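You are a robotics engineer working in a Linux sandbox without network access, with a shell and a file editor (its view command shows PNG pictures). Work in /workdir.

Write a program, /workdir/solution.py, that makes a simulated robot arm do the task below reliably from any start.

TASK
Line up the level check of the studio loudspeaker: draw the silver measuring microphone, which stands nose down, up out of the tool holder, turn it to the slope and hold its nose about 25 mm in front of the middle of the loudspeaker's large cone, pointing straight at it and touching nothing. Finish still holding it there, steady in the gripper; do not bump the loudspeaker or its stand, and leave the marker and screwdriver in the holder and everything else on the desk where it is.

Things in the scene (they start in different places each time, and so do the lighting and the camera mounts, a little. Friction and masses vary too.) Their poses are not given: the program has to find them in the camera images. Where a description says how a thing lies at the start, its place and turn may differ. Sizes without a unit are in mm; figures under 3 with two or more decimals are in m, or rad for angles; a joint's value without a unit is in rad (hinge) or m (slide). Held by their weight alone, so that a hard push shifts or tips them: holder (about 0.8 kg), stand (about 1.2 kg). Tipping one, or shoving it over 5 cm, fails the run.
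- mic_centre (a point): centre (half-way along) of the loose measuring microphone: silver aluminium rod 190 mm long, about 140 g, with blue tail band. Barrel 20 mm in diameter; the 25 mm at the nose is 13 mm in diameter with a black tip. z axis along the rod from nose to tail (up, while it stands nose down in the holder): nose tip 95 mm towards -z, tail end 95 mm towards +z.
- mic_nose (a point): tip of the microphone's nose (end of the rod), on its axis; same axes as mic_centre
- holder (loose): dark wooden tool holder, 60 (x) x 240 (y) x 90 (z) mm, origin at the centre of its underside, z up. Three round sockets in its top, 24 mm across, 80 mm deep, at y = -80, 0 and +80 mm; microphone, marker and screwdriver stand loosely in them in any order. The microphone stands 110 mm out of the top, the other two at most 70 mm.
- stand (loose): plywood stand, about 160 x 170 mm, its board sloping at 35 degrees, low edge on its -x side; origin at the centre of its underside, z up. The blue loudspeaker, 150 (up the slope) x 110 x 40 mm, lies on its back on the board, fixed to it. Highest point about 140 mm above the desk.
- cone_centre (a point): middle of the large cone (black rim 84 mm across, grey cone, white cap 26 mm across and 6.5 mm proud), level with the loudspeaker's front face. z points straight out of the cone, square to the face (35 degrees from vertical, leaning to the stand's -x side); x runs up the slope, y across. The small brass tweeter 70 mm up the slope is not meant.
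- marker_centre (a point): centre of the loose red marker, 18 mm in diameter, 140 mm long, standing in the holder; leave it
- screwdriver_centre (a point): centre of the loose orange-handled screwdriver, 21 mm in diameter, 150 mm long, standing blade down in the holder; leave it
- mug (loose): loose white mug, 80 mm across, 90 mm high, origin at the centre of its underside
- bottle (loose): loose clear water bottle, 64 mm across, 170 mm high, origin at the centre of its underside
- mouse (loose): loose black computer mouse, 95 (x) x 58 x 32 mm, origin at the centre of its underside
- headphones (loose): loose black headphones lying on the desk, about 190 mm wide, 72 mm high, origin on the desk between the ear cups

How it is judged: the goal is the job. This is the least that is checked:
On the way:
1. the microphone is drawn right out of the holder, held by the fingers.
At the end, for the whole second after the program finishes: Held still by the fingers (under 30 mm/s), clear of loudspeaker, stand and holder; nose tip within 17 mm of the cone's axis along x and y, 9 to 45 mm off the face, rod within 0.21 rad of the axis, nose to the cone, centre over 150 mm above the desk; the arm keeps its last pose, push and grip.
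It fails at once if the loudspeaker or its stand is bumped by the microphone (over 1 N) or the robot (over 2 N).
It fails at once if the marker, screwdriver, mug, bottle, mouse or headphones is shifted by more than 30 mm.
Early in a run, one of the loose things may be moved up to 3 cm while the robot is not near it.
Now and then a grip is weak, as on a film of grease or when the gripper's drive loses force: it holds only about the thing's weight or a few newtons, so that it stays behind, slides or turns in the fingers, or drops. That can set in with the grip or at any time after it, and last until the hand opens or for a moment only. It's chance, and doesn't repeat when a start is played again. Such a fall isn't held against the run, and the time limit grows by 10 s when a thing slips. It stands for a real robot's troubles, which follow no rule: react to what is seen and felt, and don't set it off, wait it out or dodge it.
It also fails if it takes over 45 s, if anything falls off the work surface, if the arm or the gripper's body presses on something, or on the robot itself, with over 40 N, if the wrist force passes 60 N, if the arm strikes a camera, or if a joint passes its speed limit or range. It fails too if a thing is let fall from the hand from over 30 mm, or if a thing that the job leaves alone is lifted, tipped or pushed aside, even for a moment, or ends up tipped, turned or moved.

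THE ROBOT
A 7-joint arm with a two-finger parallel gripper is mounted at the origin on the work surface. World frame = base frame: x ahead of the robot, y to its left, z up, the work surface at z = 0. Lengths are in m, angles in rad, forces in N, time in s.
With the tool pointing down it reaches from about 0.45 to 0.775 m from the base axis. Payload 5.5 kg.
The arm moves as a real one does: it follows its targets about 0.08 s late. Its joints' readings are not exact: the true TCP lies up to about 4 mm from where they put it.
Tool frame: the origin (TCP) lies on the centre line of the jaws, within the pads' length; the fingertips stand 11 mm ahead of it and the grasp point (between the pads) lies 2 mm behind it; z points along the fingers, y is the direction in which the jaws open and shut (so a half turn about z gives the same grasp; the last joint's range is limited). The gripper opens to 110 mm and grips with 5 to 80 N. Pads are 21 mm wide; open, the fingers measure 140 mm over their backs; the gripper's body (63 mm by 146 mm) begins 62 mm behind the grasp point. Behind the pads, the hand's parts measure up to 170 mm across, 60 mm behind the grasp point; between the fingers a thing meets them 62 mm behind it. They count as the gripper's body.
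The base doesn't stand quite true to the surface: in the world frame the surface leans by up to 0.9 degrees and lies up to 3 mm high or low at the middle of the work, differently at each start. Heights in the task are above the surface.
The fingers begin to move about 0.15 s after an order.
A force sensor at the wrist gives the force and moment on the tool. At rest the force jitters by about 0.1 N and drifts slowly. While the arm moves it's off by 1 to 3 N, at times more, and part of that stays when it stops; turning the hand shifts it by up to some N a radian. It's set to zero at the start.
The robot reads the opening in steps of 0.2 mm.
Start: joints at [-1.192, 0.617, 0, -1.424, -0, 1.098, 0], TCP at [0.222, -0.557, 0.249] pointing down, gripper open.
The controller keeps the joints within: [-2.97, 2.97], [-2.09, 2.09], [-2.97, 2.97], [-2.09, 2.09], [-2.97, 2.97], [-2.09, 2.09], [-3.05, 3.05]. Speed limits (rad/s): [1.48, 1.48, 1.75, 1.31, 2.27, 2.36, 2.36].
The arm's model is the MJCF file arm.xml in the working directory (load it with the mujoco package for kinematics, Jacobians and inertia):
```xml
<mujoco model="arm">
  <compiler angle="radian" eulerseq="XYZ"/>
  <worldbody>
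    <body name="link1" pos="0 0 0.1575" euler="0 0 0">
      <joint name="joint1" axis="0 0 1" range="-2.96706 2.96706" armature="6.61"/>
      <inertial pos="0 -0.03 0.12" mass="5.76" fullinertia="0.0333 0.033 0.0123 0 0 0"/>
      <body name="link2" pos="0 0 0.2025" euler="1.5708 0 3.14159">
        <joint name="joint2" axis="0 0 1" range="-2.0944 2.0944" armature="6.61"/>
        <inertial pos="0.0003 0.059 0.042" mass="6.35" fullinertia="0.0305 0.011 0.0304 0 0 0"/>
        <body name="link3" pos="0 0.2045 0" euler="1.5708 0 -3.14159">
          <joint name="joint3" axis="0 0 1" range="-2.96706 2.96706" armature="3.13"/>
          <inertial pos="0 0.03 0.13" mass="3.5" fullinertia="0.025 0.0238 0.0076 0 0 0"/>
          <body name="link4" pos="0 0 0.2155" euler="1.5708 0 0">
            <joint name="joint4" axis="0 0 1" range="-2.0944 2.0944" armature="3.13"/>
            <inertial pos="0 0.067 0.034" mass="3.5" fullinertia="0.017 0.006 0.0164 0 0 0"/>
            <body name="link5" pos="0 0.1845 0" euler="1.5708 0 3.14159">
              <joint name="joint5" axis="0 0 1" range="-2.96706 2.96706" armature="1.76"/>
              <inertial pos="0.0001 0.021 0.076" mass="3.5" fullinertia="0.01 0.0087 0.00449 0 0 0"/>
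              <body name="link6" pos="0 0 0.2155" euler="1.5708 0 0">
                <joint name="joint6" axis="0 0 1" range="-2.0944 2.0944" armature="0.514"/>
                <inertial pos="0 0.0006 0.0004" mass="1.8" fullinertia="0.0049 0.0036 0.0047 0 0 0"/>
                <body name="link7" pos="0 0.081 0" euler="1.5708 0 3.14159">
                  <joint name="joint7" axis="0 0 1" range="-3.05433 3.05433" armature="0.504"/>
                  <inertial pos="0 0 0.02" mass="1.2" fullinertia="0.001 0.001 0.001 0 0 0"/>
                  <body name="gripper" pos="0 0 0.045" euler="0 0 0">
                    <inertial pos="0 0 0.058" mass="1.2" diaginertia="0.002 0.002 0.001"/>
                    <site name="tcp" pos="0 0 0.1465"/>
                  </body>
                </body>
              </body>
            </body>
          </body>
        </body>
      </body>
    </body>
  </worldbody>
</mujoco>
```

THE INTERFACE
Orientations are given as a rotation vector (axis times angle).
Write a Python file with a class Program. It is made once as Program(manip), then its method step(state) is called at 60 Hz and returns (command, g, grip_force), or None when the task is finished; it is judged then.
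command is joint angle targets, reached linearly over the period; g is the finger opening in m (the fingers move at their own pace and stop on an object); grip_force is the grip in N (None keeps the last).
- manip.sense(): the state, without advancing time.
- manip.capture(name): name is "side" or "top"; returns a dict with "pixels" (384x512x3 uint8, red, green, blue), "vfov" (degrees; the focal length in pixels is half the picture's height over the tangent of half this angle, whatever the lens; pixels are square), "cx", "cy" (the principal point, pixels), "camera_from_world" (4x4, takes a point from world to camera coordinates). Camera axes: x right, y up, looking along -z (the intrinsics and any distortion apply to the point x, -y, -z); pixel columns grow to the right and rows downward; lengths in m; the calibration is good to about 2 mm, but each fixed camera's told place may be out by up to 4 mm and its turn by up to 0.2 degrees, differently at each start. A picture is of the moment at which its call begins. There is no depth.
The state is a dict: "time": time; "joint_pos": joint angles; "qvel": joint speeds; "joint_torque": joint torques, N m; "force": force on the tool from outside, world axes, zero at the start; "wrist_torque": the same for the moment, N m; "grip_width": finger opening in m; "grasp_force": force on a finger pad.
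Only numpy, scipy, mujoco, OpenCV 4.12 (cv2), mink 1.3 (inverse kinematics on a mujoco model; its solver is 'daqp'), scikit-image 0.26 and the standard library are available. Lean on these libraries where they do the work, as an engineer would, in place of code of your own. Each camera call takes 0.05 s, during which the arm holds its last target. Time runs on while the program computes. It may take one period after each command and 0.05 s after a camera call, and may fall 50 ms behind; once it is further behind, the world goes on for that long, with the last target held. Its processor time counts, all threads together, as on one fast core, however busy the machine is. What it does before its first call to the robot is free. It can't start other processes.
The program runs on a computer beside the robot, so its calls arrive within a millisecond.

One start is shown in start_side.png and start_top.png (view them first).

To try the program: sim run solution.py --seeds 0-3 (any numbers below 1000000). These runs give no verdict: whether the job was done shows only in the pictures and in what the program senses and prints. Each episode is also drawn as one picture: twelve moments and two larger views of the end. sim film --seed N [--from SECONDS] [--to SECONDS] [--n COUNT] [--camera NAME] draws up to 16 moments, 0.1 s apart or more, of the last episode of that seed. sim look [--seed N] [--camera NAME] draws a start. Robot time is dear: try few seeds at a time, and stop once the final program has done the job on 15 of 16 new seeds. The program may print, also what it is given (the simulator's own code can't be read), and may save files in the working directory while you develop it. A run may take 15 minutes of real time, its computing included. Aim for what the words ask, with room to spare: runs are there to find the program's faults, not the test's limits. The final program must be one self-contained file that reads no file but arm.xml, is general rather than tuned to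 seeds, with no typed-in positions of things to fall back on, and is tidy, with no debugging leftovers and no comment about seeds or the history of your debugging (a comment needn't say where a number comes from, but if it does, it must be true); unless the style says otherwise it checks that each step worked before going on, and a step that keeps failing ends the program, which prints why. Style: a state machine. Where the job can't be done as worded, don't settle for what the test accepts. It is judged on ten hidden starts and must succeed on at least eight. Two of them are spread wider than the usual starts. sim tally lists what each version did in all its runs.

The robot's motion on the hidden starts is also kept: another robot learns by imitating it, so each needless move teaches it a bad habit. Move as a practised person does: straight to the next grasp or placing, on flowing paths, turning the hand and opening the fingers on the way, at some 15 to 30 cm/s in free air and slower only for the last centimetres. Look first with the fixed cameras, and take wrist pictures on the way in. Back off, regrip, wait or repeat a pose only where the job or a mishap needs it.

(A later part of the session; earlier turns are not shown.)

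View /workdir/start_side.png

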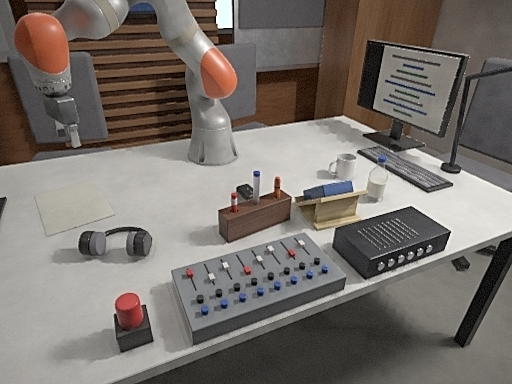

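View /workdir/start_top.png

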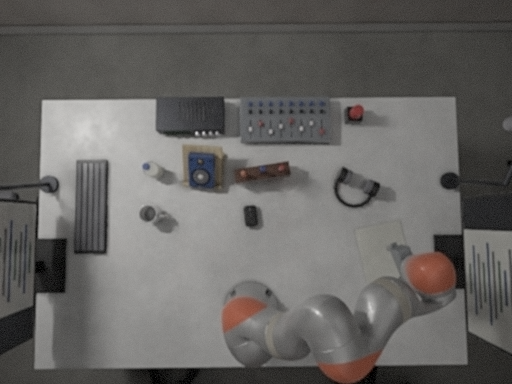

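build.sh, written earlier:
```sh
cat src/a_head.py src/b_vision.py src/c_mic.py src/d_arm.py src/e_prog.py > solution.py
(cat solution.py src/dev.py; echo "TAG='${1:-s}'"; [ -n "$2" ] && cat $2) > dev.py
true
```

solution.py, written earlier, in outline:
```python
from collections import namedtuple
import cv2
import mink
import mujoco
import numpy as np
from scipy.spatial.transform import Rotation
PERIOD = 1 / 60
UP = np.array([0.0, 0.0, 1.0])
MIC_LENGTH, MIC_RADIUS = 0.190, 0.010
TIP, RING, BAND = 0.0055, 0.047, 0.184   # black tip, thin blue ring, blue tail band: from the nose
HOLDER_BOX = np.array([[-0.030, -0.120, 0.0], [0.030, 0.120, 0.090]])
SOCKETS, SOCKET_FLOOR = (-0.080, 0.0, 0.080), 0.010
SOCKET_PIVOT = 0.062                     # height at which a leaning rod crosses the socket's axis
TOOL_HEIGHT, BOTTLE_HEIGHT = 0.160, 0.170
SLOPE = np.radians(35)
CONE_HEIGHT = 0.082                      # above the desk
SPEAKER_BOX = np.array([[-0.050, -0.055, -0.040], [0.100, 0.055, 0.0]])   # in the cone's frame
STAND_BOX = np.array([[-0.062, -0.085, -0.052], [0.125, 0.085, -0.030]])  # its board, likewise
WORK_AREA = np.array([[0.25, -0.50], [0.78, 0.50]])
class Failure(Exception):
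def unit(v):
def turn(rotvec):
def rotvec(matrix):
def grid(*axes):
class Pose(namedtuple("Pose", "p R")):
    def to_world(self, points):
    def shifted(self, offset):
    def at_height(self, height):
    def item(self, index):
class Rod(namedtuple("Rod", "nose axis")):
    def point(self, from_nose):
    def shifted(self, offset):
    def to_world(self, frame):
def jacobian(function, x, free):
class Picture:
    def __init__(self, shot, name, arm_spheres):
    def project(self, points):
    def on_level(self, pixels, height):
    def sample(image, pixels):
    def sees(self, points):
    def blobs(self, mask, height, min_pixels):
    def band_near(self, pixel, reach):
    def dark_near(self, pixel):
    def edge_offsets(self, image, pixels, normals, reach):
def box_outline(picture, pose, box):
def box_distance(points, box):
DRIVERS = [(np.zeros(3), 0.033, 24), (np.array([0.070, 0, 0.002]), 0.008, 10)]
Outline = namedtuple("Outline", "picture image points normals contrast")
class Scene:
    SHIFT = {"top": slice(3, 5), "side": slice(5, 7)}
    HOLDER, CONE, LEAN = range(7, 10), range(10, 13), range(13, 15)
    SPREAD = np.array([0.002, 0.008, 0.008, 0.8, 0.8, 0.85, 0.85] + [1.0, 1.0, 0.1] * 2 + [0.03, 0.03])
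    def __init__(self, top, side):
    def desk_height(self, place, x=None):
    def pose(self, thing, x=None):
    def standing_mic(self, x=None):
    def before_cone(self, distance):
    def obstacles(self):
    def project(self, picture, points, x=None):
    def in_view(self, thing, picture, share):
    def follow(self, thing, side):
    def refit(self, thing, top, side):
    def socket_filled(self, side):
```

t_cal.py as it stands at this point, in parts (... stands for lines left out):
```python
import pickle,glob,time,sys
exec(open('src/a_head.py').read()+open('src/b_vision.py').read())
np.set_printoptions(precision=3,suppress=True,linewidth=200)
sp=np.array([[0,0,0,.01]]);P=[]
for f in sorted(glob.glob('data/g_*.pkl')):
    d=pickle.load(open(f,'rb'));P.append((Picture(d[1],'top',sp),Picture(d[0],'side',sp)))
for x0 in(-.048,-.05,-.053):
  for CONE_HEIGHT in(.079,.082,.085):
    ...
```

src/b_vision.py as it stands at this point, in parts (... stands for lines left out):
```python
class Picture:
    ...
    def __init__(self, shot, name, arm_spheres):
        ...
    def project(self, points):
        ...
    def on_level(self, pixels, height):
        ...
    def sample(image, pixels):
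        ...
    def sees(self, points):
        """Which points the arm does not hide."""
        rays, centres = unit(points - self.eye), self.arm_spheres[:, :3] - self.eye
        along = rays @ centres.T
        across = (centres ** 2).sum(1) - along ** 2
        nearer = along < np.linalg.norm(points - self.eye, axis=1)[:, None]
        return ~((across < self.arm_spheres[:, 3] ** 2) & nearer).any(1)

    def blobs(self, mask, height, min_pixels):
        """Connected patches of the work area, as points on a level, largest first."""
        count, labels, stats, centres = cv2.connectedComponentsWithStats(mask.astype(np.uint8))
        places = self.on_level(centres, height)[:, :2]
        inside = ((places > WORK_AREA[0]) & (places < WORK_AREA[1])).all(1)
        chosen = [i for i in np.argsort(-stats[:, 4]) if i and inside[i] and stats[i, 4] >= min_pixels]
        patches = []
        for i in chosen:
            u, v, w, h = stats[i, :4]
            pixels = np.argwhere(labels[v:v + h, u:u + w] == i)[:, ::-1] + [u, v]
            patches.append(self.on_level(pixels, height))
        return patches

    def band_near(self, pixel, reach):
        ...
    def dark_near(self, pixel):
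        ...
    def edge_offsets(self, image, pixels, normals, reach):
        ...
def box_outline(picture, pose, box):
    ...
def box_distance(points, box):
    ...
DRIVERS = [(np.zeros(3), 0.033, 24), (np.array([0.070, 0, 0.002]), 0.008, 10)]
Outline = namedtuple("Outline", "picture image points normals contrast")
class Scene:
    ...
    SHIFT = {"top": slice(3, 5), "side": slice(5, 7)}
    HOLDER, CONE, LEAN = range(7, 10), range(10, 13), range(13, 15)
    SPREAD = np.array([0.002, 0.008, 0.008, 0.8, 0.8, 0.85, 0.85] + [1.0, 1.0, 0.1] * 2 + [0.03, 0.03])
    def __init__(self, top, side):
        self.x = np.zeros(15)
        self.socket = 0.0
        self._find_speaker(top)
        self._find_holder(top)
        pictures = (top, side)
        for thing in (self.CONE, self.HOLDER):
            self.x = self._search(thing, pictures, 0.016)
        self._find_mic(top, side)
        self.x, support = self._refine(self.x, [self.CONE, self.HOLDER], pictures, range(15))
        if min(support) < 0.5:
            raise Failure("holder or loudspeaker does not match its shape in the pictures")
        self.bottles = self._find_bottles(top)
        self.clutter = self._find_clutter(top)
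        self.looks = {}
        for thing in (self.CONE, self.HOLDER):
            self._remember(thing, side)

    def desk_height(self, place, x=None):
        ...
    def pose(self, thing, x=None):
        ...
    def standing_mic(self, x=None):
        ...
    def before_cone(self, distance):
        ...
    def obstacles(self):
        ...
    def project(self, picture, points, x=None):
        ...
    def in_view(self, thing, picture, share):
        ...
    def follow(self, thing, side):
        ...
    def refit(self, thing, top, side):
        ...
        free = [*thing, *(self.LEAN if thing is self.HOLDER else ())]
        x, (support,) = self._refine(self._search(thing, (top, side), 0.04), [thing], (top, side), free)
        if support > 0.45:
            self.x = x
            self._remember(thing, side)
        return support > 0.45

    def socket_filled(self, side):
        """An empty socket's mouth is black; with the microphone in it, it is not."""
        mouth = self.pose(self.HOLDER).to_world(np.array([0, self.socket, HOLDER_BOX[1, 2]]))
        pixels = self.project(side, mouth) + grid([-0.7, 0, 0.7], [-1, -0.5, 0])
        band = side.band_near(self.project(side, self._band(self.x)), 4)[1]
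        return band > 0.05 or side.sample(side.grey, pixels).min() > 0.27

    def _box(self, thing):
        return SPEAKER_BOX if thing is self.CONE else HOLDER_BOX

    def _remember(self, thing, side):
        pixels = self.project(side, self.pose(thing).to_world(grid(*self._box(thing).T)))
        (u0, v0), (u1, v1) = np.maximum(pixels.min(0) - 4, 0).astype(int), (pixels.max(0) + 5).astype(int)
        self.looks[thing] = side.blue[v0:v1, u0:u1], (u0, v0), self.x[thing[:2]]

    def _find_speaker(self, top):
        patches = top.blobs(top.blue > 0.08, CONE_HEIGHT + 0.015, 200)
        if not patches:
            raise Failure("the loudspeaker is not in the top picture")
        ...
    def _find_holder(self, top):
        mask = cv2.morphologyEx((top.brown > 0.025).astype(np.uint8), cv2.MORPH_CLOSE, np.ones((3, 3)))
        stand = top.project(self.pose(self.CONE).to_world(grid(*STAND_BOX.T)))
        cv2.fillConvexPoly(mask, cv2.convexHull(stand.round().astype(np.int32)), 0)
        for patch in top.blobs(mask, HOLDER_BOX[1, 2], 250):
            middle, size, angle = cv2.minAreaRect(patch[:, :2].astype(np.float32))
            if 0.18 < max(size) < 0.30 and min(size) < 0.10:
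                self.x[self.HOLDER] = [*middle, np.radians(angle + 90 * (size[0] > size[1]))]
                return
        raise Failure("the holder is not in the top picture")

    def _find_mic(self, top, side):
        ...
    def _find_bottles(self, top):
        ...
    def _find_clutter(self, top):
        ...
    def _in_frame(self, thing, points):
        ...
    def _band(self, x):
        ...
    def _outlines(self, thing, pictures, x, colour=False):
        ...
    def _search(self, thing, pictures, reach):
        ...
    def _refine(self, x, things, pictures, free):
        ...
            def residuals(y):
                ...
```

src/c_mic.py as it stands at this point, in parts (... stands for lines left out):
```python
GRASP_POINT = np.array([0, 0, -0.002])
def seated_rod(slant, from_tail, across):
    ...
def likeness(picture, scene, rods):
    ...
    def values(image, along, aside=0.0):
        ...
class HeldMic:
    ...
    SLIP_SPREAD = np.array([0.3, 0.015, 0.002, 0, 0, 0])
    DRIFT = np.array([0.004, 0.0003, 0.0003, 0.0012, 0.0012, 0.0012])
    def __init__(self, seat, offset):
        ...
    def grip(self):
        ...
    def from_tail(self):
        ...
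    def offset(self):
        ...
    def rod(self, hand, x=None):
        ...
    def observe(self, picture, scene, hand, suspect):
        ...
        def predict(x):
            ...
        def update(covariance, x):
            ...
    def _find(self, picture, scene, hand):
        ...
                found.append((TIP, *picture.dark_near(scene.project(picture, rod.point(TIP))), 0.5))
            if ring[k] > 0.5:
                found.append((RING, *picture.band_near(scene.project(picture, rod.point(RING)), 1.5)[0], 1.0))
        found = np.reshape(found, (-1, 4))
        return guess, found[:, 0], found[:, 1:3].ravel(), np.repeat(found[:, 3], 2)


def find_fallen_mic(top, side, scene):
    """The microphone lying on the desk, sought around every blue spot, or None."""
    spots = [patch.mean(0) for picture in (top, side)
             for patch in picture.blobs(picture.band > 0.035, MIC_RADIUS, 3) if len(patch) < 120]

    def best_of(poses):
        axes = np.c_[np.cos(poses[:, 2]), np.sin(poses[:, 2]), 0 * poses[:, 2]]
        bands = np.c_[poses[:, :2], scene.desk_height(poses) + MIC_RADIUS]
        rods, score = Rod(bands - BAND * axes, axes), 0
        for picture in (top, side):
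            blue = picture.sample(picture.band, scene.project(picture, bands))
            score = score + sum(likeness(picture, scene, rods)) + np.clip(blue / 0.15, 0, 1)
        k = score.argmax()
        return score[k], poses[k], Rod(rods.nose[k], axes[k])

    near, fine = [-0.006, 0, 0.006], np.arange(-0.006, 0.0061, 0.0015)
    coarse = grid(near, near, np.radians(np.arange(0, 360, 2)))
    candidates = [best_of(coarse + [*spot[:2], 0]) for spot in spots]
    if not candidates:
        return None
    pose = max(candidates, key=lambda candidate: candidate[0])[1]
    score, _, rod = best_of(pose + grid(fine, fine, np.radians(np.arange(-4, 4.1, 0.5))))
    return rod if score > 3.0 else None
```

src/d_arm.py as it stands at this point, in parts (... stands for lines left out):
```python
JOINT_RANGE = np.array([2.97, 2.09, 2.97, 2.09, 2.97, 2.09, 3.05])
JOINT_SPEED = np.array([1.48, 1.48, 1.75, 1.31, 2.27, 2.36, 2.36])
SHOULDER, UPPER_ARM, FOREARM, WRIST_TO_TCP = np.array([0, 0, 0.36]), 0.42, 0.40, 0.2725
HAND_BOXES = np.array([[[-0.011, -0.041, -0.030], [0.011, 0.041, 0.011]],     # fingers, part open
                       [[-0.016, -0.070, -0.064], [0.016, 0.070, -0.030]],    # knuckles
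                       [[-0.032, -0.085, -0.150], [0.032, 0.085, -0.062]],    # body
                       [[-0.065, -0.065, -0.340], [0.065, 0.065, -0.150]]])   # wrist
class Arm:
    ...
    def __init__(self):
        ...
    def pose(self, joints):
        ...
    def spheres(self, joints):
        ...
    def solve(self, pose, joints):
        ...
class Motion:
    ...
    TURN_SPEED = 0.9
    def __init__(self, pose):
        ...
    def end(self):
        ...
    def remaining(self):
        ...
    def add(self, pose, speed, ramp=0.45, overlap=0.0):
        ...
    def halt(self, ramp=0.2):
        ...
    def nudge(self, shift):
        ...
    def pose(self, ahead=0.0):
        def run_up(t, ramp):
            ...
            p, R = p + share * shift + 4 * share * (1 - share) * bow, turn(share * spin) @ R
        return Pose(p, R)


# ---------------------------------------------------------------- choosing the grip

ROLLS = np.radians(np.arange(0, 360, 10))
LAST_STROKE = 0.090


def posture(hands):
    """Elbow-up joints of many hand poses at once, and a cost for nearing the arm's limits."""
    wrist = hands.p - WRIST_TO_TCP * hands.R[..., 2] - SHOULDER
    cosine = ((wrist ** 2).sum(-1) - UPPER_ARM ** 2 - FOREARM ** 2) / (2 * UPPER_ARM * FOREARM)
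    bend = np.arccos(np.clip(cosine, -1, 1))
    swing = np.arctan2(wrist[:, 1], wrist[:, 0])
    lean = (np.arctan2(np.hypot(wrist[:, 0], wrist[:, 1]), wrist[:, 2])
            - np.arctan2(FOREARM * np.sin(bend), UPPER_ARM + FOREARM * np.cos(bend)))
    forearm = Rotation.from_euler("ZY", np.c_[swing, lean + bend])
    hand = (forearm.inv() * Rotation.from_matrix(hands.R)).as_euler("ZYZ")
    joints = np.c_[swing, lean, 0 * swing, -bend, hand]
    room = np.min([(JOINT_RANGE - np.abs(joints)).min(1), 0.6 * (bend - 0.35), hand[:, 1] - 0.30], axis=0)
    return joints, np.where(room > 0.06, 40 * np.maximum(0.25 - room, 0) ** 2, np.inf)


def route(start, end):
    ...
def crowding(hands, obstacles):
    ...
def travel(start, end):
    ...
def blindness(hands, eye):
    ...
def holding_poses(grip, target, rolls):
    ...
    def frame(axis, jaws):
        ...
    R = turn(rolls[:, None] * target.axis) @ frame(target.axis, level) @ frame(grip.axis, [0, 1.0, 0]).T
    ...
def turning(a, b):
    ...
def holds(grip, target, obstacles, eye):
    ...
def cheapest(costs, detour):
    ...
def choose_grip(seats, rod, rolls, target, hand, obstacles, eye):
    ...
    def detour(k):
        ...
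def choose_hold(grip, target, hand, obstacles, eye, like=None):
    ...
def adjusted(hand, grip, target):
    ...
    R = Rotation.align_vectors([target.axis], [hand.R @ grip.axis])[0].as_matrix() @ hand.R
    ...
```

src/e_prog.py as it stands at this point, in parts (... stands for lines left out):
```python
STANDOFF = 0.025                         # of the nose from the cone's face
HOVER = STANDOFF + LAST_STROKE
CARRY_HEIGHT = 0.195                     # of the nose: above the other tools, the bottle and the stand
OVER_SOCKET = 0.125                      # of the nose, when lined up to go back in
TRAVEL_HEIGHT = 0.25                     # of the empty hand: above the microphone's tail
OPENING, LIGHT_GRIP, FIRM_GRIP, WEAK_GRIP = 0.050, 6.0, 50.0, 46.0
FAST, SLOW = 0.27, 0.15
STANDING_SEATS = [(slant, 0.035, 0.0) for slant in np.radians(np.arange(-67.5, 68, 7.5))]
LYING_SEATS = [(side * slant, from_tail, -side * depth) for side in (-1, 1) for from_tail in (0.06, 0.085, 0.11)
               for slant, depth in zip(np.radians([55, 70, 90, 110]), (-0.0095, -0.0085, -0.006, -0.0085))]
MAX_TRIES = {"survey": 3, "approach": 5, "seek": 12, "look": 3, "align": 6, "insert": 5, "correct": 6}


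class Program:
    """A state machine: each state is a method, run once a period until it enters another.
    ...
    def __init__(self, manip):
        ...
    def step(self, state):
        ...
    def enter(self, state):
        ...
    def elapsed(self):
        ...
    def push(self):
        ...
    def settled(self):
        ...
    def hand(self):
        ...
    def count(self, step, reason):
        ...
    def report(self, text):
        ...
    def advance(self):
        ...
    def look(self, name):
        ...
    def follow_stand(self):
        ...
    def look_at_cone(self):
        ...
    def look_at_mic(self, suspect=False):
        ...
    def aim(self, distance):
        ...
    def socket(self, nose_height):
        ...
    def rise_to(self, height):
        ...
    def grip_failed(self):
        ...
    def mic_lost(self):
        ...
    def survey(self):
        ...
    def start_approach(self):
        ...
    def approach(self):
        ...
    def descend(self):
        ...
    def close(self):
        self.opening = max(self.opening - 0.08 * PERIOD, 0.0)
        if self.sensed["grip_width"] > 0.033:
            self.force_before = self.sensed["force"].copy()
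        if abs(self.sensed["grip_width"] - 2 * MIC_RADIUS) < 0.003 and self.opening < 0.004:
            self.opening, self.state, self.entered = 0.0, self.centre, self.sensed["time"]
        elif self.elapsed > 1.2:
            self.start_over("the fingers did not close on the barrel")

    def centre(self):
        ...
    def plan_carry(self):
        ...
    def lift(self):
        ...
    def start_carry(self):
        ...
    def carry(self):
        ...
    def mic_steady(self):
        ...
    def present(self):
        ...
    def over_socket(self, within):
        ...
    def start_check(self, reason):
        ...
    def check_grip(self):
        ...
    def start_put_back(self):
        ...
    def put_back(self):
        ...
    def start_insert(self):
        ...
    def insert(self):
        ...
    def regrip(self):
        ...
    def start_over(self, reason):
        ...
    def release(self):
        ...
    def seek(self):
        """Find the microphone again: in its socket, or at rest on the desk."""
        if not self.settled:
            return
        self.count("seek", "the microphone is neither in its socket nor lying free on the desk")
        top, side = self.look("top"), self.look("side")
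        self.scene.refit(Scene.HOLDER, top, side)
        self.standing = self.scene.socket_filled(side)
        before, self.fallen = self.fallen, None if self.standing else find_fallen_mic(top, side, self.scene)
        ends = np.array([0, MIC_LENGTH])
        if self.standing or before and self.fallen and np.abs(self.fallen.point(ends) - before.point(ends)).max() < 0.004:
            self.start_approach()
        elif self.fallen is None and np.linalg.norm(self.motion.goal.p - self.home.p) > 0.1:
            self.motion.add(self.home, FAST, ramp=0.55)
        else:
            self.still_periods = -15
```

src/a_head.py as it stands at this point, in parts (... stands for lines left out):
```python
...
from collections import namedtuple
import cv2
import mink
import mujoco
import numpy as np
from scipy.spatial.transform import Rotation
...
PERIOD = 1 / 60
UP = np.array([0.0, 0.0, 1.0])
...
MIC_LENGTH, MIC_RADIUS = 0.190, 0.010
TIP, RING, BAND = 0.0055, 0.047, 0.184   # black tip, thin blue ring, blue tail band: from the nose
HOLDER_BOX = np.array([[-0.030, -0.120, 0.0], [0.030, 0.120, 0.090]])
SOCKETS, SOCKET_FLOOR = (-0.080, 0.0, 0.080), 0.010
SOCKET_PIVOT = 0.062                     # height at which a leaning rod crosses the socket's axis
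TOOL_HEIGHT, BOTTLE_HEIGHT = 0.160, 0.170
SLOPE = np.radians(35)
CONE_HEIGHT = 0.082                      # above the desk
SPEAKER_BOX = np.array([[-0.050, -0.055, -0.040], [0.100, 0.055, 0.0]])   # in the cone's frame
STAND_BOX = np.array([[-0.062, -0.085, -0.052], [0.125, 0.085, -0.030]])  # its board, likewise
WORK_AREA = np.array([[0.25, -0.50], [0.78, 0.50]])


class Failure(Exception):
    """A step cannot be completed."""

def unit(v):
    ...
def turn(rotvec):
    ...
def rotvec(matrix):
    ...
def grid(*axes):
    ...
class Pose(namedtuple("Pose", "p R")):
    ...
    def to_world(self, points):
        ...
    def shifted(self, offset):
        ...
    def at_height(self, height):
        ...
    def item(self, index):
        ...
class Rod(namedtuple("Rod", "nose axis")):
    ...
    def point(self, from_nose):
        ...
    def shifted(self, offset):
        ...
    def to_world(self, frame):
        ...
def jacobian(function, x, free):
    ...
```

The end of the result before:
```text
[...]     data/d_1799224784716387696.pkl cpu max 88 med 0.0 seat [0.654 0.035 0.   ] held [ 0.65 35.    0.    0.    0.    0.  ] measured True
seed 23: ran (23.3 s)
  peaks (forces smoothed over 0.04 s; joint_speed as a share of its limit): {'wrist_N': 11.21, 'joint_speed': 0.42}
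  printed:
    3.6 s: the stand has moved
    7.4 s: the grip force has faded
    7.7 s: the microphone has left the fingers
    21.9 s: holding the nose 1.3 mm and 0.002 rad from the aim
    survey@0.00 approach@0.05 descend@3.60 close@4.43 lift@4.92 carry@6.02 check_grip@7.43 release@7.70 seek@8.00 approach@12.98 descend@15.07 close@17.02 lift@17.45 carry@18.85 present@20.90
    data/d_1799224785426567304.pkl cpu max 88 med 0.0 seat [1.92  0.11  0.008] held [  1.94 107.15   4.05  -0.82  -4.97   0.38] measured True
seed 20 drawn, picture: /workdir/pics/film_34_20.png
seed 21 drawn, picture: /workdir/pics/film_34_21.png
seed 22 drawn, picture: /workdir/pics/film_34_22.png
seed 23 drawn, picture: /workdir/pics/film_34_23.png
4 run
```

```bash
cd /workdir; cat > seeks.py <<'E'
import pickle,glob,sys
from solution import *
rows=[]
for f in sys.argv[1:]:
    log,shots=pickle.load(open(f,'rb'));S=[d for d in shots if d['tag']=='seek'];r=[]
    for d in S[:2]+S[-2:]:
        p=Picture(d['shot'],d['name'],None);c=p.project(np.array([.5,0,0.03])).astype(int)-[115,70];sc=Scene.__new__(Scene);sc.x=d['x']
        im=cv2.resize(d['shot']['pixels'][c[1]:c[1]+140,c[0]:c[0]+230],None,fx=2.1,fy=2.1,interpolation=cv2.INTER_CUBIC)
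        if d['fallen']:
            for u in sc.project(p,Rod(*d['fallen']).point(np.array([0,.095,.19]))): cv2.circle(im,((u-c+.5)*2.1).astype(int),1,(0,255,0),-1)
        r.append(im)
    if r: rows.append(np.hstack(r))
cv2.imwrite('v.png',np.vstack(rows)[...,::-1])
E
python seeks.py data/d_*775440.pkl data/d_*496055.pkl data/d_*387696.pkl data/d_*567304.pkl
```

View /workdir/v.png

View /workdir/pics/film_34_23.png

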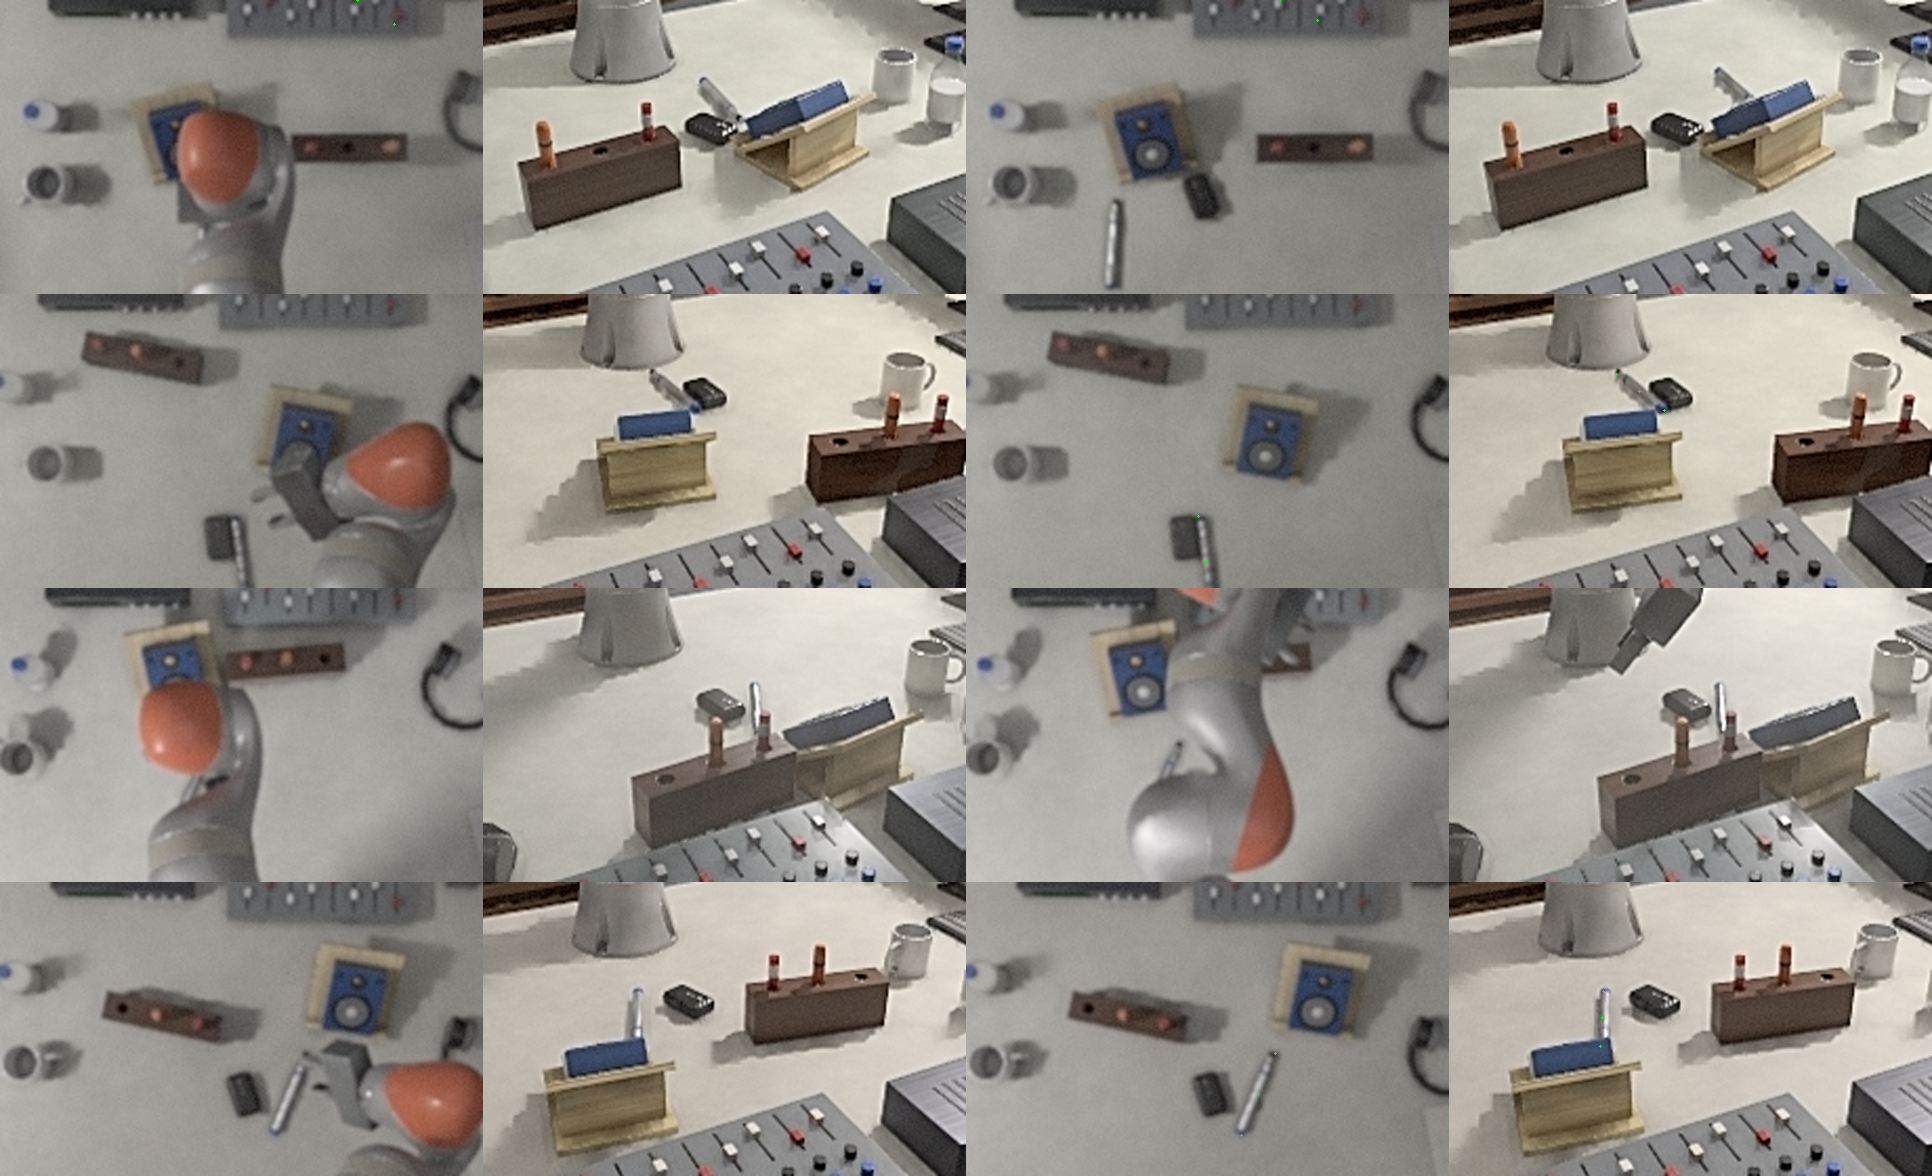

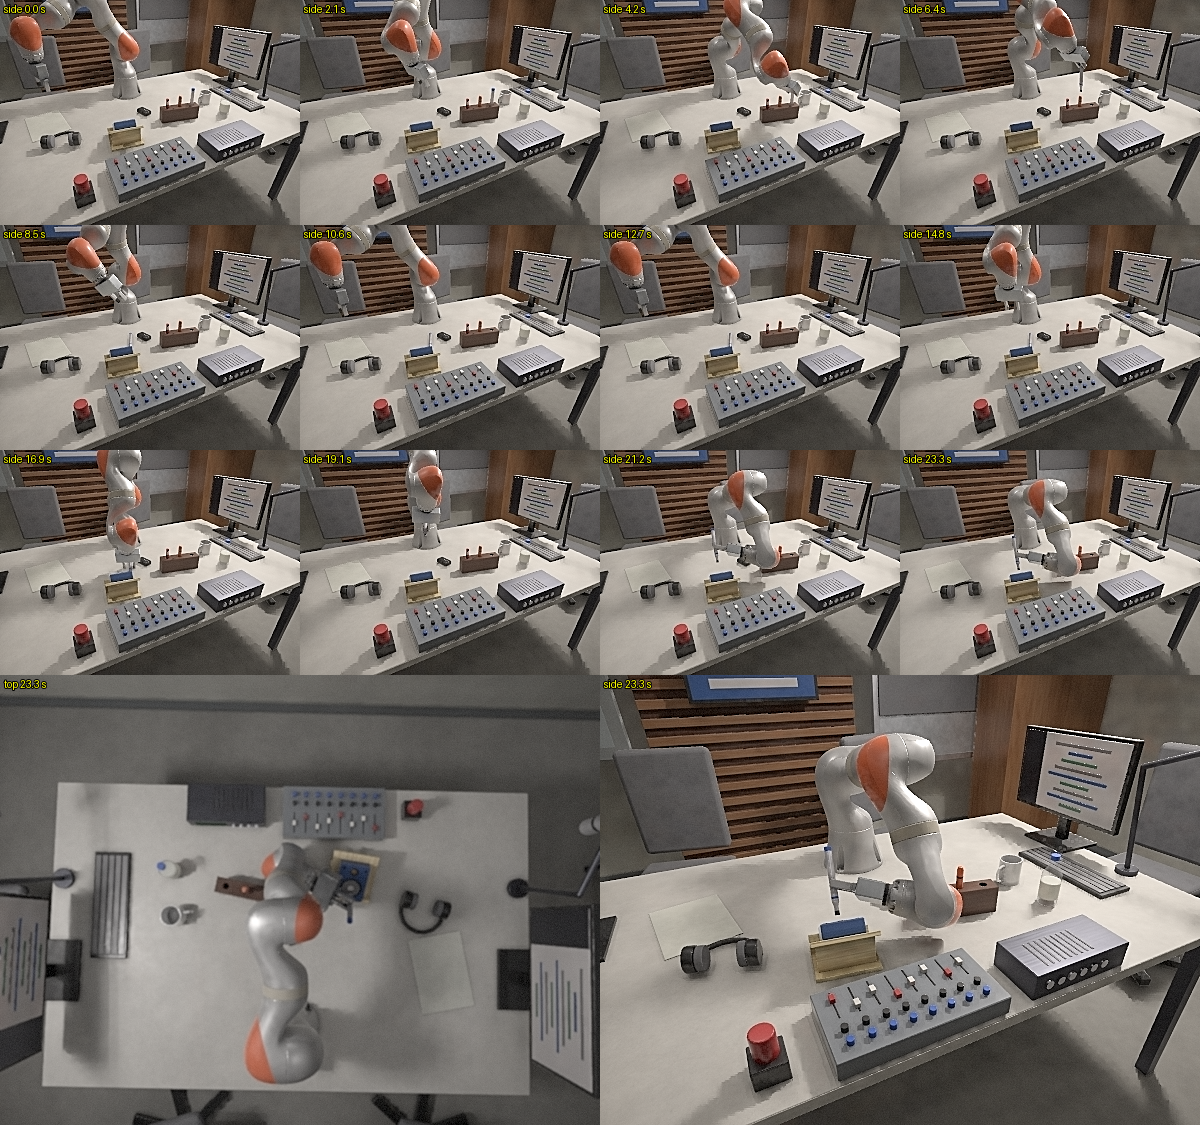

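```bash
cd /workdir; cat > t_sock.py <<'E'
import pickle,glob,sys
from solution import *
np.set_printoptions(precision=2,suppress=True,linewidth=220);F=[];Em=[]
for f in sorted(glob.glob('data/[sd]_*')):
    log,shots=pickle.load(open(f,'rb'))
    for d in shots:
        if d['name']!='side':continue
        sc=Scene.__new__(Scene);sc.x=d['x'];sc.socket=d['socket'];p=Picture(d['shot'],'side',None);H=sc.pose(sc.HOLDER)
        m=H.to_world(np.array([0,sc.socket,.09]));mouth=p.sample(p.grey,sc.project(p,m)+grid([-.7,0,.7],[-1,-.5,0]))
        wood=np.median(p.sample(p.grey,sc.project(p,H.to_world(grid([-.01,0,.01],[sc.socket-.026,sc.socket+.026],[.09])))))
        v=[mouth.min()/wood,mouth.mean()/wood,mouth.mean(),wood,p.band_near(sc.project(p,sc._band(sc.x)),4)[1]]
        if d['tag'] in('survey','approach','descend','regrip') and (f[5]=='s' or d['st']['time']<5):F.append(v)
        if d['tag'] in('carry','present') or d['tag']=='seek' and f[5]=='d':Em.append(v)
print(np.percentile(F,[0,5,50,100],axis=0));print(np.percentile(Em,[0,50,95,100],axis=0))
E
python t_sock.py
```

```text
[[0.36 0.49 0.26 0.33 0.01]
 [0.44 0.56 0.29 0.36 0.02]
 [0.72 0.8  0.39 0.5  0.24]
 [1.16 1.32 0.62 0.72 0.37]]
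[[ 0.    0.05  0.03  0.41 -0.01]
 [ 0.    0.1   0.04  0.51  0.  ]
 [ 0.53  0.57  0.37  0.73  0.01]
 [ 0.59  0.62  0.39  0.77  0.01]]
```

```bash
cd /workdir; python - <<'E'
s=open('src/b_vision.py').read()
a=s.index("    def socket_filled");b=s.index("    def _box(")
s=s[:a]+'''    def socket_filled(self, side):
        """Whether the tail band shows above the socket, or its mouth is as light as it was when filled."""
        band = side.band_near(self.project(side, self._band(self.x)), 4)[1]
        return band > 0.04 or self._mouth(side) > self.filled_mouth - 0.2 * max(self.filled_mouth, 1)

    def _mouth(self, side):
        """Brightness of the socket's mouth against the wood beside it."""
        holder, height = self.pose(self.HOLDER), [HOLDER_BOX[1, 2]]
        mouth = self.project(side, holder.to_world(grid([0], [self.socket], height)))
        wood = self.project(side, holder.to_world(grid([-0.01, 0, 0.01], self.socket + np.array([-0.026, 0.026]), height)))
        return (side.sample(side.grey, mouth + grid([-0.7, 0, 0.7], [-1, -0.5, 0])).mean()
                / np.median(side.sample(side.grey, wood)))

'''+s[b:]
s=s.replace("        self.looks = {}\n","        self.first, self.filled_mouth = pictures, self._mouth(side)\n        self.looks = {}\n")
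s=s.replace("def blobs(self, mask, height, min_pixels):","def blobs(self, mask, height, min_pixels, area=WORK_AREA):").replace("(places > WORK_AREA[0]) & (places < WORK_AREA[1])","(places > area[0]) & (places < area[1])")
s=s.replace("Connected patches of the work area,","Connected patches within an area,")
open('src/b_vision.py','w').write(s)
s=open('src/c_mic.py').read()
a=s.index("def find_fallen_mic")
s=s[:a]+'''def find_fallen_mic(top, side, scene):
    """The microphone lying on the desk, sought around every new blue spot, or None."""
    spots = []
    for picture, first in zip((top, side), scene.first):
        new = picture.band - cv2.dilate(np.maximum(first.band, 0), np.ones((3, 3))) > 0.025
        spots += [patch.mean(0) for patch in picture.blobs(new, MIC_RADIUS, 3, WORK_AREA + [[-0.2], [0.1]])[:5]]

    def best_of(poses):
        """Poses are rows of the tail band's x and y and the rod's heading."""
        axes = np.c_[np.cos(poses[:, 2]), np.sin(poses[:, 2]), 0 * poses[:, 2]]
        bands = np.c_[poses[:, :2], scene.desk_height(poses) + MIC_RADIUS]
        rods, score = Rod(bands - BAND * axes, axes), 0
        for picture, first in zip((top, side), scene.first):
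            along = scene.project(picture, rods.point(np.linspace(TIP, BAND, 8)))
            change = np.abs(picture.sample(picture.grey, along) - picture.sample(first.grey, along))
            blue = picture.sample(picture.band, along[-1])
            likely = sum(likeness(picture, scene, rods)) + np.tanh(blue / 0.1)
            score = score + likely * np.minimum(np.tanh(change / 0.1).mean(0) / 0.5, 1)
        k = score.argmax()
        return score[k], poses[k], Rod(rods.nose[k], axes[k])

    near, fine = [-0.006, 0, 0.006], np.arange(-0.006, 0.0061, 0.0015)
    around_band = grid(near, near, np.radians(np.arange(0, 360, 2.5)))
    heading = around_band[:, 2]
    around_ring = around_band + (BAND - RING) * np.c_[np.cos(heading), np.sin(heading), 0 * heading]
    candidates = [best_of(np.vstack([around_band, around_ring]) + [*spot[:2], 0]) for spot in spots]
    if not candidates:
        return None
    pose = max(candidates, key=lambda candidate: candidate[0])[1]
    score, _, rod = best_of(pose + grid(fine, fine, np.radians(np.arange(-3, 3.1, 0.5))))
    global SCORE; SCORE=score
    return rod if score > 2.6 else None

'''
open('src/c_mic.py','w').write(s)
s=open('src/d_arm.py').read()
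s=s.replace('''    room = np.min([(JOINT_RANGE - np.abs(joints)).min(1), 0.6 * (bend - 0.35), hand[:, 1] - 0.30], axis=0)
''','''    headroom = 4 * (SHOULDER[2] + wrist[:, 2] - LOWEST_WRIST)
    room = np.min([(JOINT_RANGE - np.abs(joints)).min(1), 0.6 * (bend - 0.35), hand[:, 1] - 0.30, headroom], axis=0)
''')
s=s.replace("LAST_STROKE = 0.090","LAST_STROKE = 0.090\nLOWEST_WRIST = 0.19                      # keeps the arm above the low things on the desk")
open('src/d_arm.py','w').write(s)
s=open('src/e_prog.py').read()
s=s.replace('''        if abs(self.sensed["grip_width"] - 2 * MIC_RADIUS) < 0.003 and self.opening < 0.004:
''','''        if abs(self.sensed["grip_width"] - 2 * MIC_RADIUS) < 0.003 and self.sensed["grasp_force"] > 0.4 * LIGHT_GRIP:
''')
s=s.replace("for from_tail in (0.06, 0.085, 0.11)","for from_tail in (0.04, 0.065, 0.09, 0.11)")
s=s.replace(".max() < 0.004:",".max() < 0.006:")
open('src/e_prog.py','w').write(s)
E
sh build.sh; cat > t_seek.py <<'E'
import pickle,glob,sys,time,solution
from solution import *
np.set_printoptions(precision=3,suppress=True,linewidth=220);F=[];Em=[];arm=Arm()
for f in sorted(glob.glob('data/[sd]_*')):
    log,shots=pickle.load(open(f,'rb'));P=lambda d:Picture(d['shot'],d['name'],arm.spheres(d['st']['joint_pos']))
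    sc=Scene(P(shots[0]),P(shots[1]))
    for i,d in enumerate(shots):
        if d['name']!='side':continue
        sc.x=d['x'];p=P(d);v=[sc._mouth(p)-sc.filled_mouth,sc._mouth(p)/sc.filled_mouth,sc.socket_filled(p)]
        if d['tag'] in('approach','descend','regrip') and (f[5]=='s' or d['st']['time']<5):F.append(v)
        if d['tag'] in('carry','present') or d['tag']=='seek' and f[5]=='d':Em.append(v)
        if d['tag']=='seek':
            t=time.process_time();solution.SCORE=0;r=find_fallen_mic(P(shots[i-1]),p,sc);print(f[-10:-4],round(d['st']['time'],1),'%.0fms %.2f'%((time.process_time()-t)*1e3,solution.SCORE),r and r.point(np.array([0,.19]))[:,:2].ravel())
print(np.percentile(F,[0,5,50,100],axis=0));print(np.percentile(Em,[0,50,95,100],axis=0))
E
python t_seek.py
```

```text
496055 7.6 37ms 3.75 [ 0.343  0.067  0.325 -0.122]
496055 10.4 36ms 3.72 [0.38  0.019 0.191 0.003]
496055 10.9 37ms 3.69 [0.381 0.02  0.191 0.003]
496055 11.4 44ms 3.67 [0.381 0.019 0.192 0.004]
496055 11.9 35ms 3.71 [ 0.383  0.023  0.194 -0.001]
496055 12.4 38ms 3.79 [0.381 0.027 0.192 0.   ]
775440 6.8 45ms 2.99 [0.596 0.177 0.41  0.217]
775440 7.3 53ms 3.10 [0.419 0.053 0.42  0.243]
775440 7.8 58ms 3.45 [0.156 0.157 0.345 0.147]
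775440 8.3 51ms 3.64 [0.158 0.179 0.348 0.169]
775440 8.8 59ms 3.25 [0.389 0.179 0.2   0.198]
775440 9.2 53ms 3.29 [0.161 0.204 0.351 0.201]
775440 9.7 52ms 3.29 [0.16  0.208 0.35  0.197]
775440 10.2 58ms 3.25 [0.161 0.213 0.349 0.19 ]
775440 10.7 61ms 3.36 [0.16  0.208 0.35  0.196]
775440 11.2 58ms 3.40 [0.162 0.21  0.351 0.195]
775440 14.2 62ms 3.67 [0.5   0.037 0.417 0.208]
775440 14.7 59ms 3.62 [0.498 0.038 0.417 0.209]
387696 7.2 30ms 2.13 None
387696 11.8 37ms 2.60 None
387696 15.2 51ms 2.46 None
387696 18.7 37ms 2.62 [0.578 0.06  0.527 0.243]
387696 22.1 44ms 2.83 [0.581 0.063 0.526 0.245]
567304 8.1 50ms 3.06 [ 0.442 -0.161  0.272 -0.075]
567304 10.6 60ms 3.38 [ 0.235 -0.056  0.411 -0.127]
567304 11.1 49ms 3.31 [ 0.237 -0.058  0.414 -0.128]
567304 11.5 58ms 3.45 [ 0.234 -0.056  0.411 -0.127]
567304 12.0 58ms 3.35 [ 0.235 -0.058  0.412 -0.127]
567304 12.5 56ms 3.35 [ 0.234 -0.058  0.411 -0.126]
567304 13.0 58ms 3.30 [ 0.235 -0.056  0.411 -0.127]
079676 15.4 43ms 3.27 [ 0.334  0.046  0.431 -0.117]
[[-0.221  0.734  1.   ]
 [-0.117  0.874  1.   ]
 [ 0.014  1.019  1.   ]
 [ 0.262  1.42   1.   ]]
[[-1.126  0.065  0.   ]
 [-0.581  0.127  0.   ]
 [-0.216  0.717  0.   ]
 [-0.154  0.798  1.   ]]
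```

```bash
cd /workdir; python - <<'E'
s=open('src/c_mic.py').read()
a=s.index("def find_fallen_mic")
s=s[:a]+'''def find_fallen_mic(top, side, scene):
    """The microphone lying on the desk, as a bar that is new in the top picture; or None."""
    difference = top.grey - scene.first_top.grey
    detail = cv2.GaussianBlur(difference, (0, 0), 0.8) - cv2.GaussianBlur(difference, (0, 0), 3.0)
    changed = (cv2.GaussianBlur(np.abs(detail), (0, 0), 1.3) > 0.035).astype(np.uint8)
    for scene_x in (scene.first_x, scene.x):
        scene.blank_stand(changed, top, scene_x)
    global CH; CH=changed
    for patch in top.blobs(changed, MIC_RADIUS, 120, WORK_AREA + [[-0.15], [0.1]]):
        middle, size, angle = cv2.minAreaRect(patch[:, :2].astype(np.float32))
        if not (0.16 < max(size) < 0.24 and min(size) < 0.06 and top.sees(patch).all()):
            continue
        heading = np.radians(angle + 90 * (size[1] > size[0]))
        along, across, turns, end = grid(np.arange(-0.016, 0.0161, 0.002), np.arange(-0.01, 0.0101, 0.002),
                                         np.arange(-0.08, 0.081, 0.02), [0, np.pi]).T
        axes = np.c_[np.cos(heading + turns + end), np.sin(heading + turns + end), 0 * end]
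        centres = [*middle, scene.desk_height(np.array(middle)) + MIC_RADIUS] + across[:, None] * np.cross(UP, axes)
        rods = Rod(centres + (along[:, None] - MIC_LENGTH / 2) * axes, axes)
        blue = score = 0
        for picture in (top, side):
            marks = scene.project(picture, rods.point(np.array([BAND, RING, TIP])))
            band, ring, tip = np.clip(picture.sample(picture.band, marks), 0, 0.12)
            seen = picture.sample(picture.blue - cv2.erode(picture.blue, np.ones((13, 13))), marks[0]) > 0.02
            blue = blue + band * seen
            score = score + 15 * (band * seen + 0.5 * ring - tip) + sum(likeness(picture, scene, rods))
        k = np.argmax(score - 40 * np.hypot(along, across))
        global SCORE; SCORE=(blue[k].round(3),score[k].round(2),score[end!=end[k]].max().round(2),np.round(size,3))
        if blue[k] > 0.03:
            return Rod(rods.nose[k], axes[k])
    return None

'''
open('src/c_mic.py','w').write(s)
s=open('src/b_vision.py').read()
s=s.replace("self.first, self.filled_mouth = pictures, self._mouth(side)","self.first_top, self.first_x, self.filled_mouth = top, self.x.copy(), self._mouth(side)")
s=s.replace('''        stand = top.project(self.pose(self.CONE).to_world(grid(*STAND_BOX.T)))
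        cv2.fillConvexPoly(mask, cv2.convexHull(stand.round().astype(np.int32)), 0)
''','''        self.blank_stand(mask, top, self.x)
''')
s=s.replace('''    def _mouth(''','''    def blank_stand(self, mask, picture, x):
        corners = picture.project(self.pose(self.CONE, x).to_world(grid(*STAND_BOX.T)))
        cv2.fillConvexPoly(mask, cv2.convexHull(corners.round().astype(np.int32)), 0)

    def _mouth(''')
s=s.replace("self._mouth(side) > self.filled_mouth - 0.2 * max(self.filled_mouth, 1)","self._mouth(side) > 0.85 * self.filled_mouth")
open('src/b_vision.py','w').write(s)
E
sh build.sh; sed -i "s/'%.0fms %.2f'%((time.process_time()-t)\*1e3,solution.SCORE)/'%.0fms'%((time.process_time()-t)*1e3),solution.SCORE/; s/\.ravel())$/.ravel());IM[f]=np.hstack([shots[i-1]['shot']['pixels'][90:290,130:390,1],solution.CH[90:290,130:390]*255])/; s/^np.set_print/IM={};np.set_print/" t_seek.py; echo "cv2.imwrite('v.png',cv2.resize(np.vstack(list(IM.values())),None,fx=1.6,fy=1.6))" >> t_seek.py; python t_seek.py | sed 's/np.float..//g'
```

View /workdir/v.png

```text
496055 7.6 11ms ((0.0), (0.96), (1.18), array([0.189, 0.05 ])) None
496055 10.4 21ms ((0.12), (4.05), (1.49), array([0.047, 0.201])) [ 0.424 -0.208  0.4   -0.02 ]
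496055 10.9 20ms ((0.12), (2.9), (1.5), array([0.043, 0.201])) [ 0.408 -0.225  0.399 -0.036]
496055 11.4 19ms ((0.116), (3.95), (1.48), array([0.047, 0.201])) [ 0.424 -0.208  0.4   -0.02 ]
496055 11.9 20ms ((0.12), (3.79), (1.49), array([0.047, 0.198])) [ 0.424 -0.21   0.4   -0.021]
496055 12.4 20ms ((0.12), (3.85), (1.49), array([0.047, 0.198])) [ 0.424 -0.21   0.4   -0.021]
775440 6.8 4ms 0 None
775440 7.3 4ms 0 None
775440 7.8 3ms 0 None
775440 8.3 3ms 0 None
775440 8.8 3ms 0 None
775440 9.2 3ms 0 None
775440 9.7 4ms 0 None
775440 10.2 4ms 0 None
775440 10.7 4ms 0 None
775440 11.2 4ms 0 None
775440 14.2 4ms 0 None
775440 14.7 4ms 0 None
387696 7.2 3ms 0 None
387696 11.8 4ms 0 None
387696 15.2 4ms 0 None
387696 18.7 5ms 0 None
387696 22.1 5ms 0 None
567304 8.1 13ms ((0.012), (0.85), (1.14), array([0.238, 0.035])) None
567304 10.6 4ms 0 None
567304 11.1 4ms 0 None
567304 11.5 4ms 0 None
567304 12.0 4ms 0 None
567304 12.5 3ms 0 None
567304 13.0 4ms 0 None
079676 15.4 4ms 0 None
[[-0.221  0.734  1.   ]
 [-0.117  0.874  1.   ]
 [ 0.014  1.019  1.   ]
 [ 0.262  1.42   1.   ]]
[[-1.126  0.065  0.   ]
 [-0.581  0.127  0.   ]
 [-0.216  0.717  0.   ]
 [-0.154  0.798  0.   ]]
```

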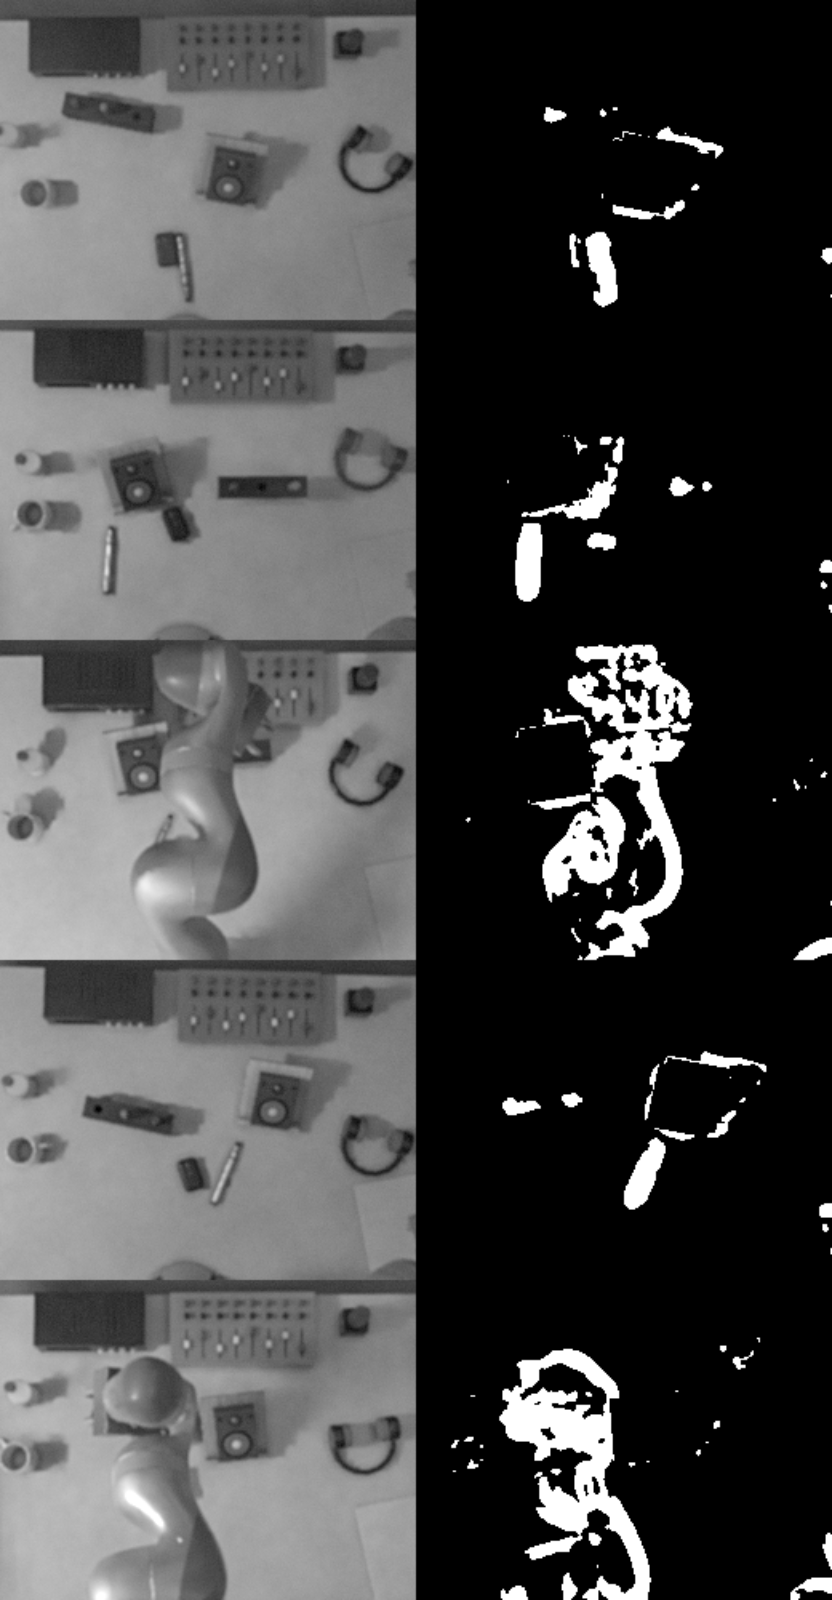

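```bash
cd /workdir; python - <<'E'
s=open('src/c_mic.py').read()
s=s.replace('''    for scene_x in (scene.first_x, scene.x):
        scene.blank_stand(changed, top, scene_x)
''','''    for scene_x in (scene.first_x, scene.x):
        scene.blank_stand(changed, top, scene_x)
    changed = cv2.morphologyEx(changed, cv2.MORPH_OPEN, cv2.getStructuringElement(cv2.MORPH_ELLIPSE, (7, 7)))
    blueness = [picture.band.clip(0, 0.12) for picture in (top, side)]
    for picture, image in zip((top, side), blueness):
        scene.blank_stand(image, picture, scene.x)
''')
s=s.replace("0.16 < max(size) < 0.24 and min(size) < 0.06","0.16 < max(size) < 0.25 and min(size) < 0.085")
a=s.index("        for picture in (top, side):\n            marks");b=s.index("        k = np.argmax(score - 40")
s=s[:a]+'''        for picture, image in zip((top, side), blueness):
            band, ring, tip = picture.sample(image, scene.project(picture, rods.point(np.array([BAND, RING, TIP]))))
            blue = blue + band
            score = score + 15 * (band + 0.5 * ring - tip) + sum(likeness(picture, scene, rods))
'''+s[b:]
s=s.replace("if blue[k] > 0.03:","if blue[k] > 0.015:")
open('src/c_mic.py','w').write(s)
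s=open('src/a_head.py').read()
s=s.replace("STAND_BOX = np.array([[-0.062, -0.085, -0.052], [0.125, 0.085, -0.030]])  # its board, likewise","STAND_BOX = np.array([[-0.062, -0.085, -0.052], [0.125, 0.085, 0.006]])   # around it and its board")
open('src/a_head.py','w').write(s)
E
sh build.sh; python t_seek.py | sed 's/np.float..//g' | grep -v ' 0 None'
```

```text
496055 7.6 12ms ((0.034), (3.29), (2.4), array([0.199, 0.069])) [ 0.156 -0.008  0.343  0.022]
496055 10.4 11ms ((0.032), (3.25), (2.43), array([0.202, 0.07 ])) [ 0.155 -0.008  0.343  0.021]
496055 10.9 12ms ((0.033), (3.22), (2.38), array([0.202, 0.07 ])) [ 0.153 -0.007  0.342  0.02 ]
496055 11.4 11ms ((0.03), (3.24), (2.4), array([0.203, 0.069])) [ 0.155 -0.008  0.343  0.021]
496055 11.9 11ms ((0.034), (3.32), (2.4), array([0.203, 0.069])) [ 0.155 -0.008  0.343  0.021]
496055 12.4 11ms ((0.034), (3.18), (2.37), array([0.203, 0.069])) [ 0.151 -0.006  0.339  0.018]
775440 14.2 12ms ((0.086), (3.8), (1.82), array([0.07 , 0.214])) [0.388 0.19  0.198 0.207]
775440 14.7 12ms ((0.1), (3.84), (1.77), array([0.07 , 0.214])) [0.39  0.188 0.201 0.208]
567304 10.6 12ms ((0.1), (4.32), (2.05), array([0.069, 0.206])) [ 0.45  -0.145  0.273 -0.077]
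567304 11.1 12ms ((0.096), (4.09), (2.13), array([0.068, 0.209])) [ 0.449 -0.146  0.273 -0.075]
567304 11.5 12ms ((0.107), (4.35), (2.01), array([0.068, 0.206])) [ 0.451 -0.141  0.274 -0.073]
567304 12.0 12ms ((0.1), (4.17), (2.06), array([0.069, 0.208])) [ 0.451 -0.145  0.275 -0.075]
567304 12.5 11ms ((0.106), (4.35), (2.15), array([0.068, 0.208])) [ 0.449 -0.145  0.274 -0.072]
567304 13.0 11ms ((0.092), (4.46), (2.07), array([0.068, 0.209])) [ 0.451 -0.145  0.274 -0.077]
[[-0.221  0.734  1.   ]
 [-0.117  0.874  1.   ]
 [ 0.014  1.019  1.   ]
 [ 0.262  1.42   1.   ]]
[[-1.126  0.065  0.   ]
 [-0.581  0.127  0.   ]
 [-0.216  0.717  0.   ]
 [-0.154  0.798  0.   ]]
```

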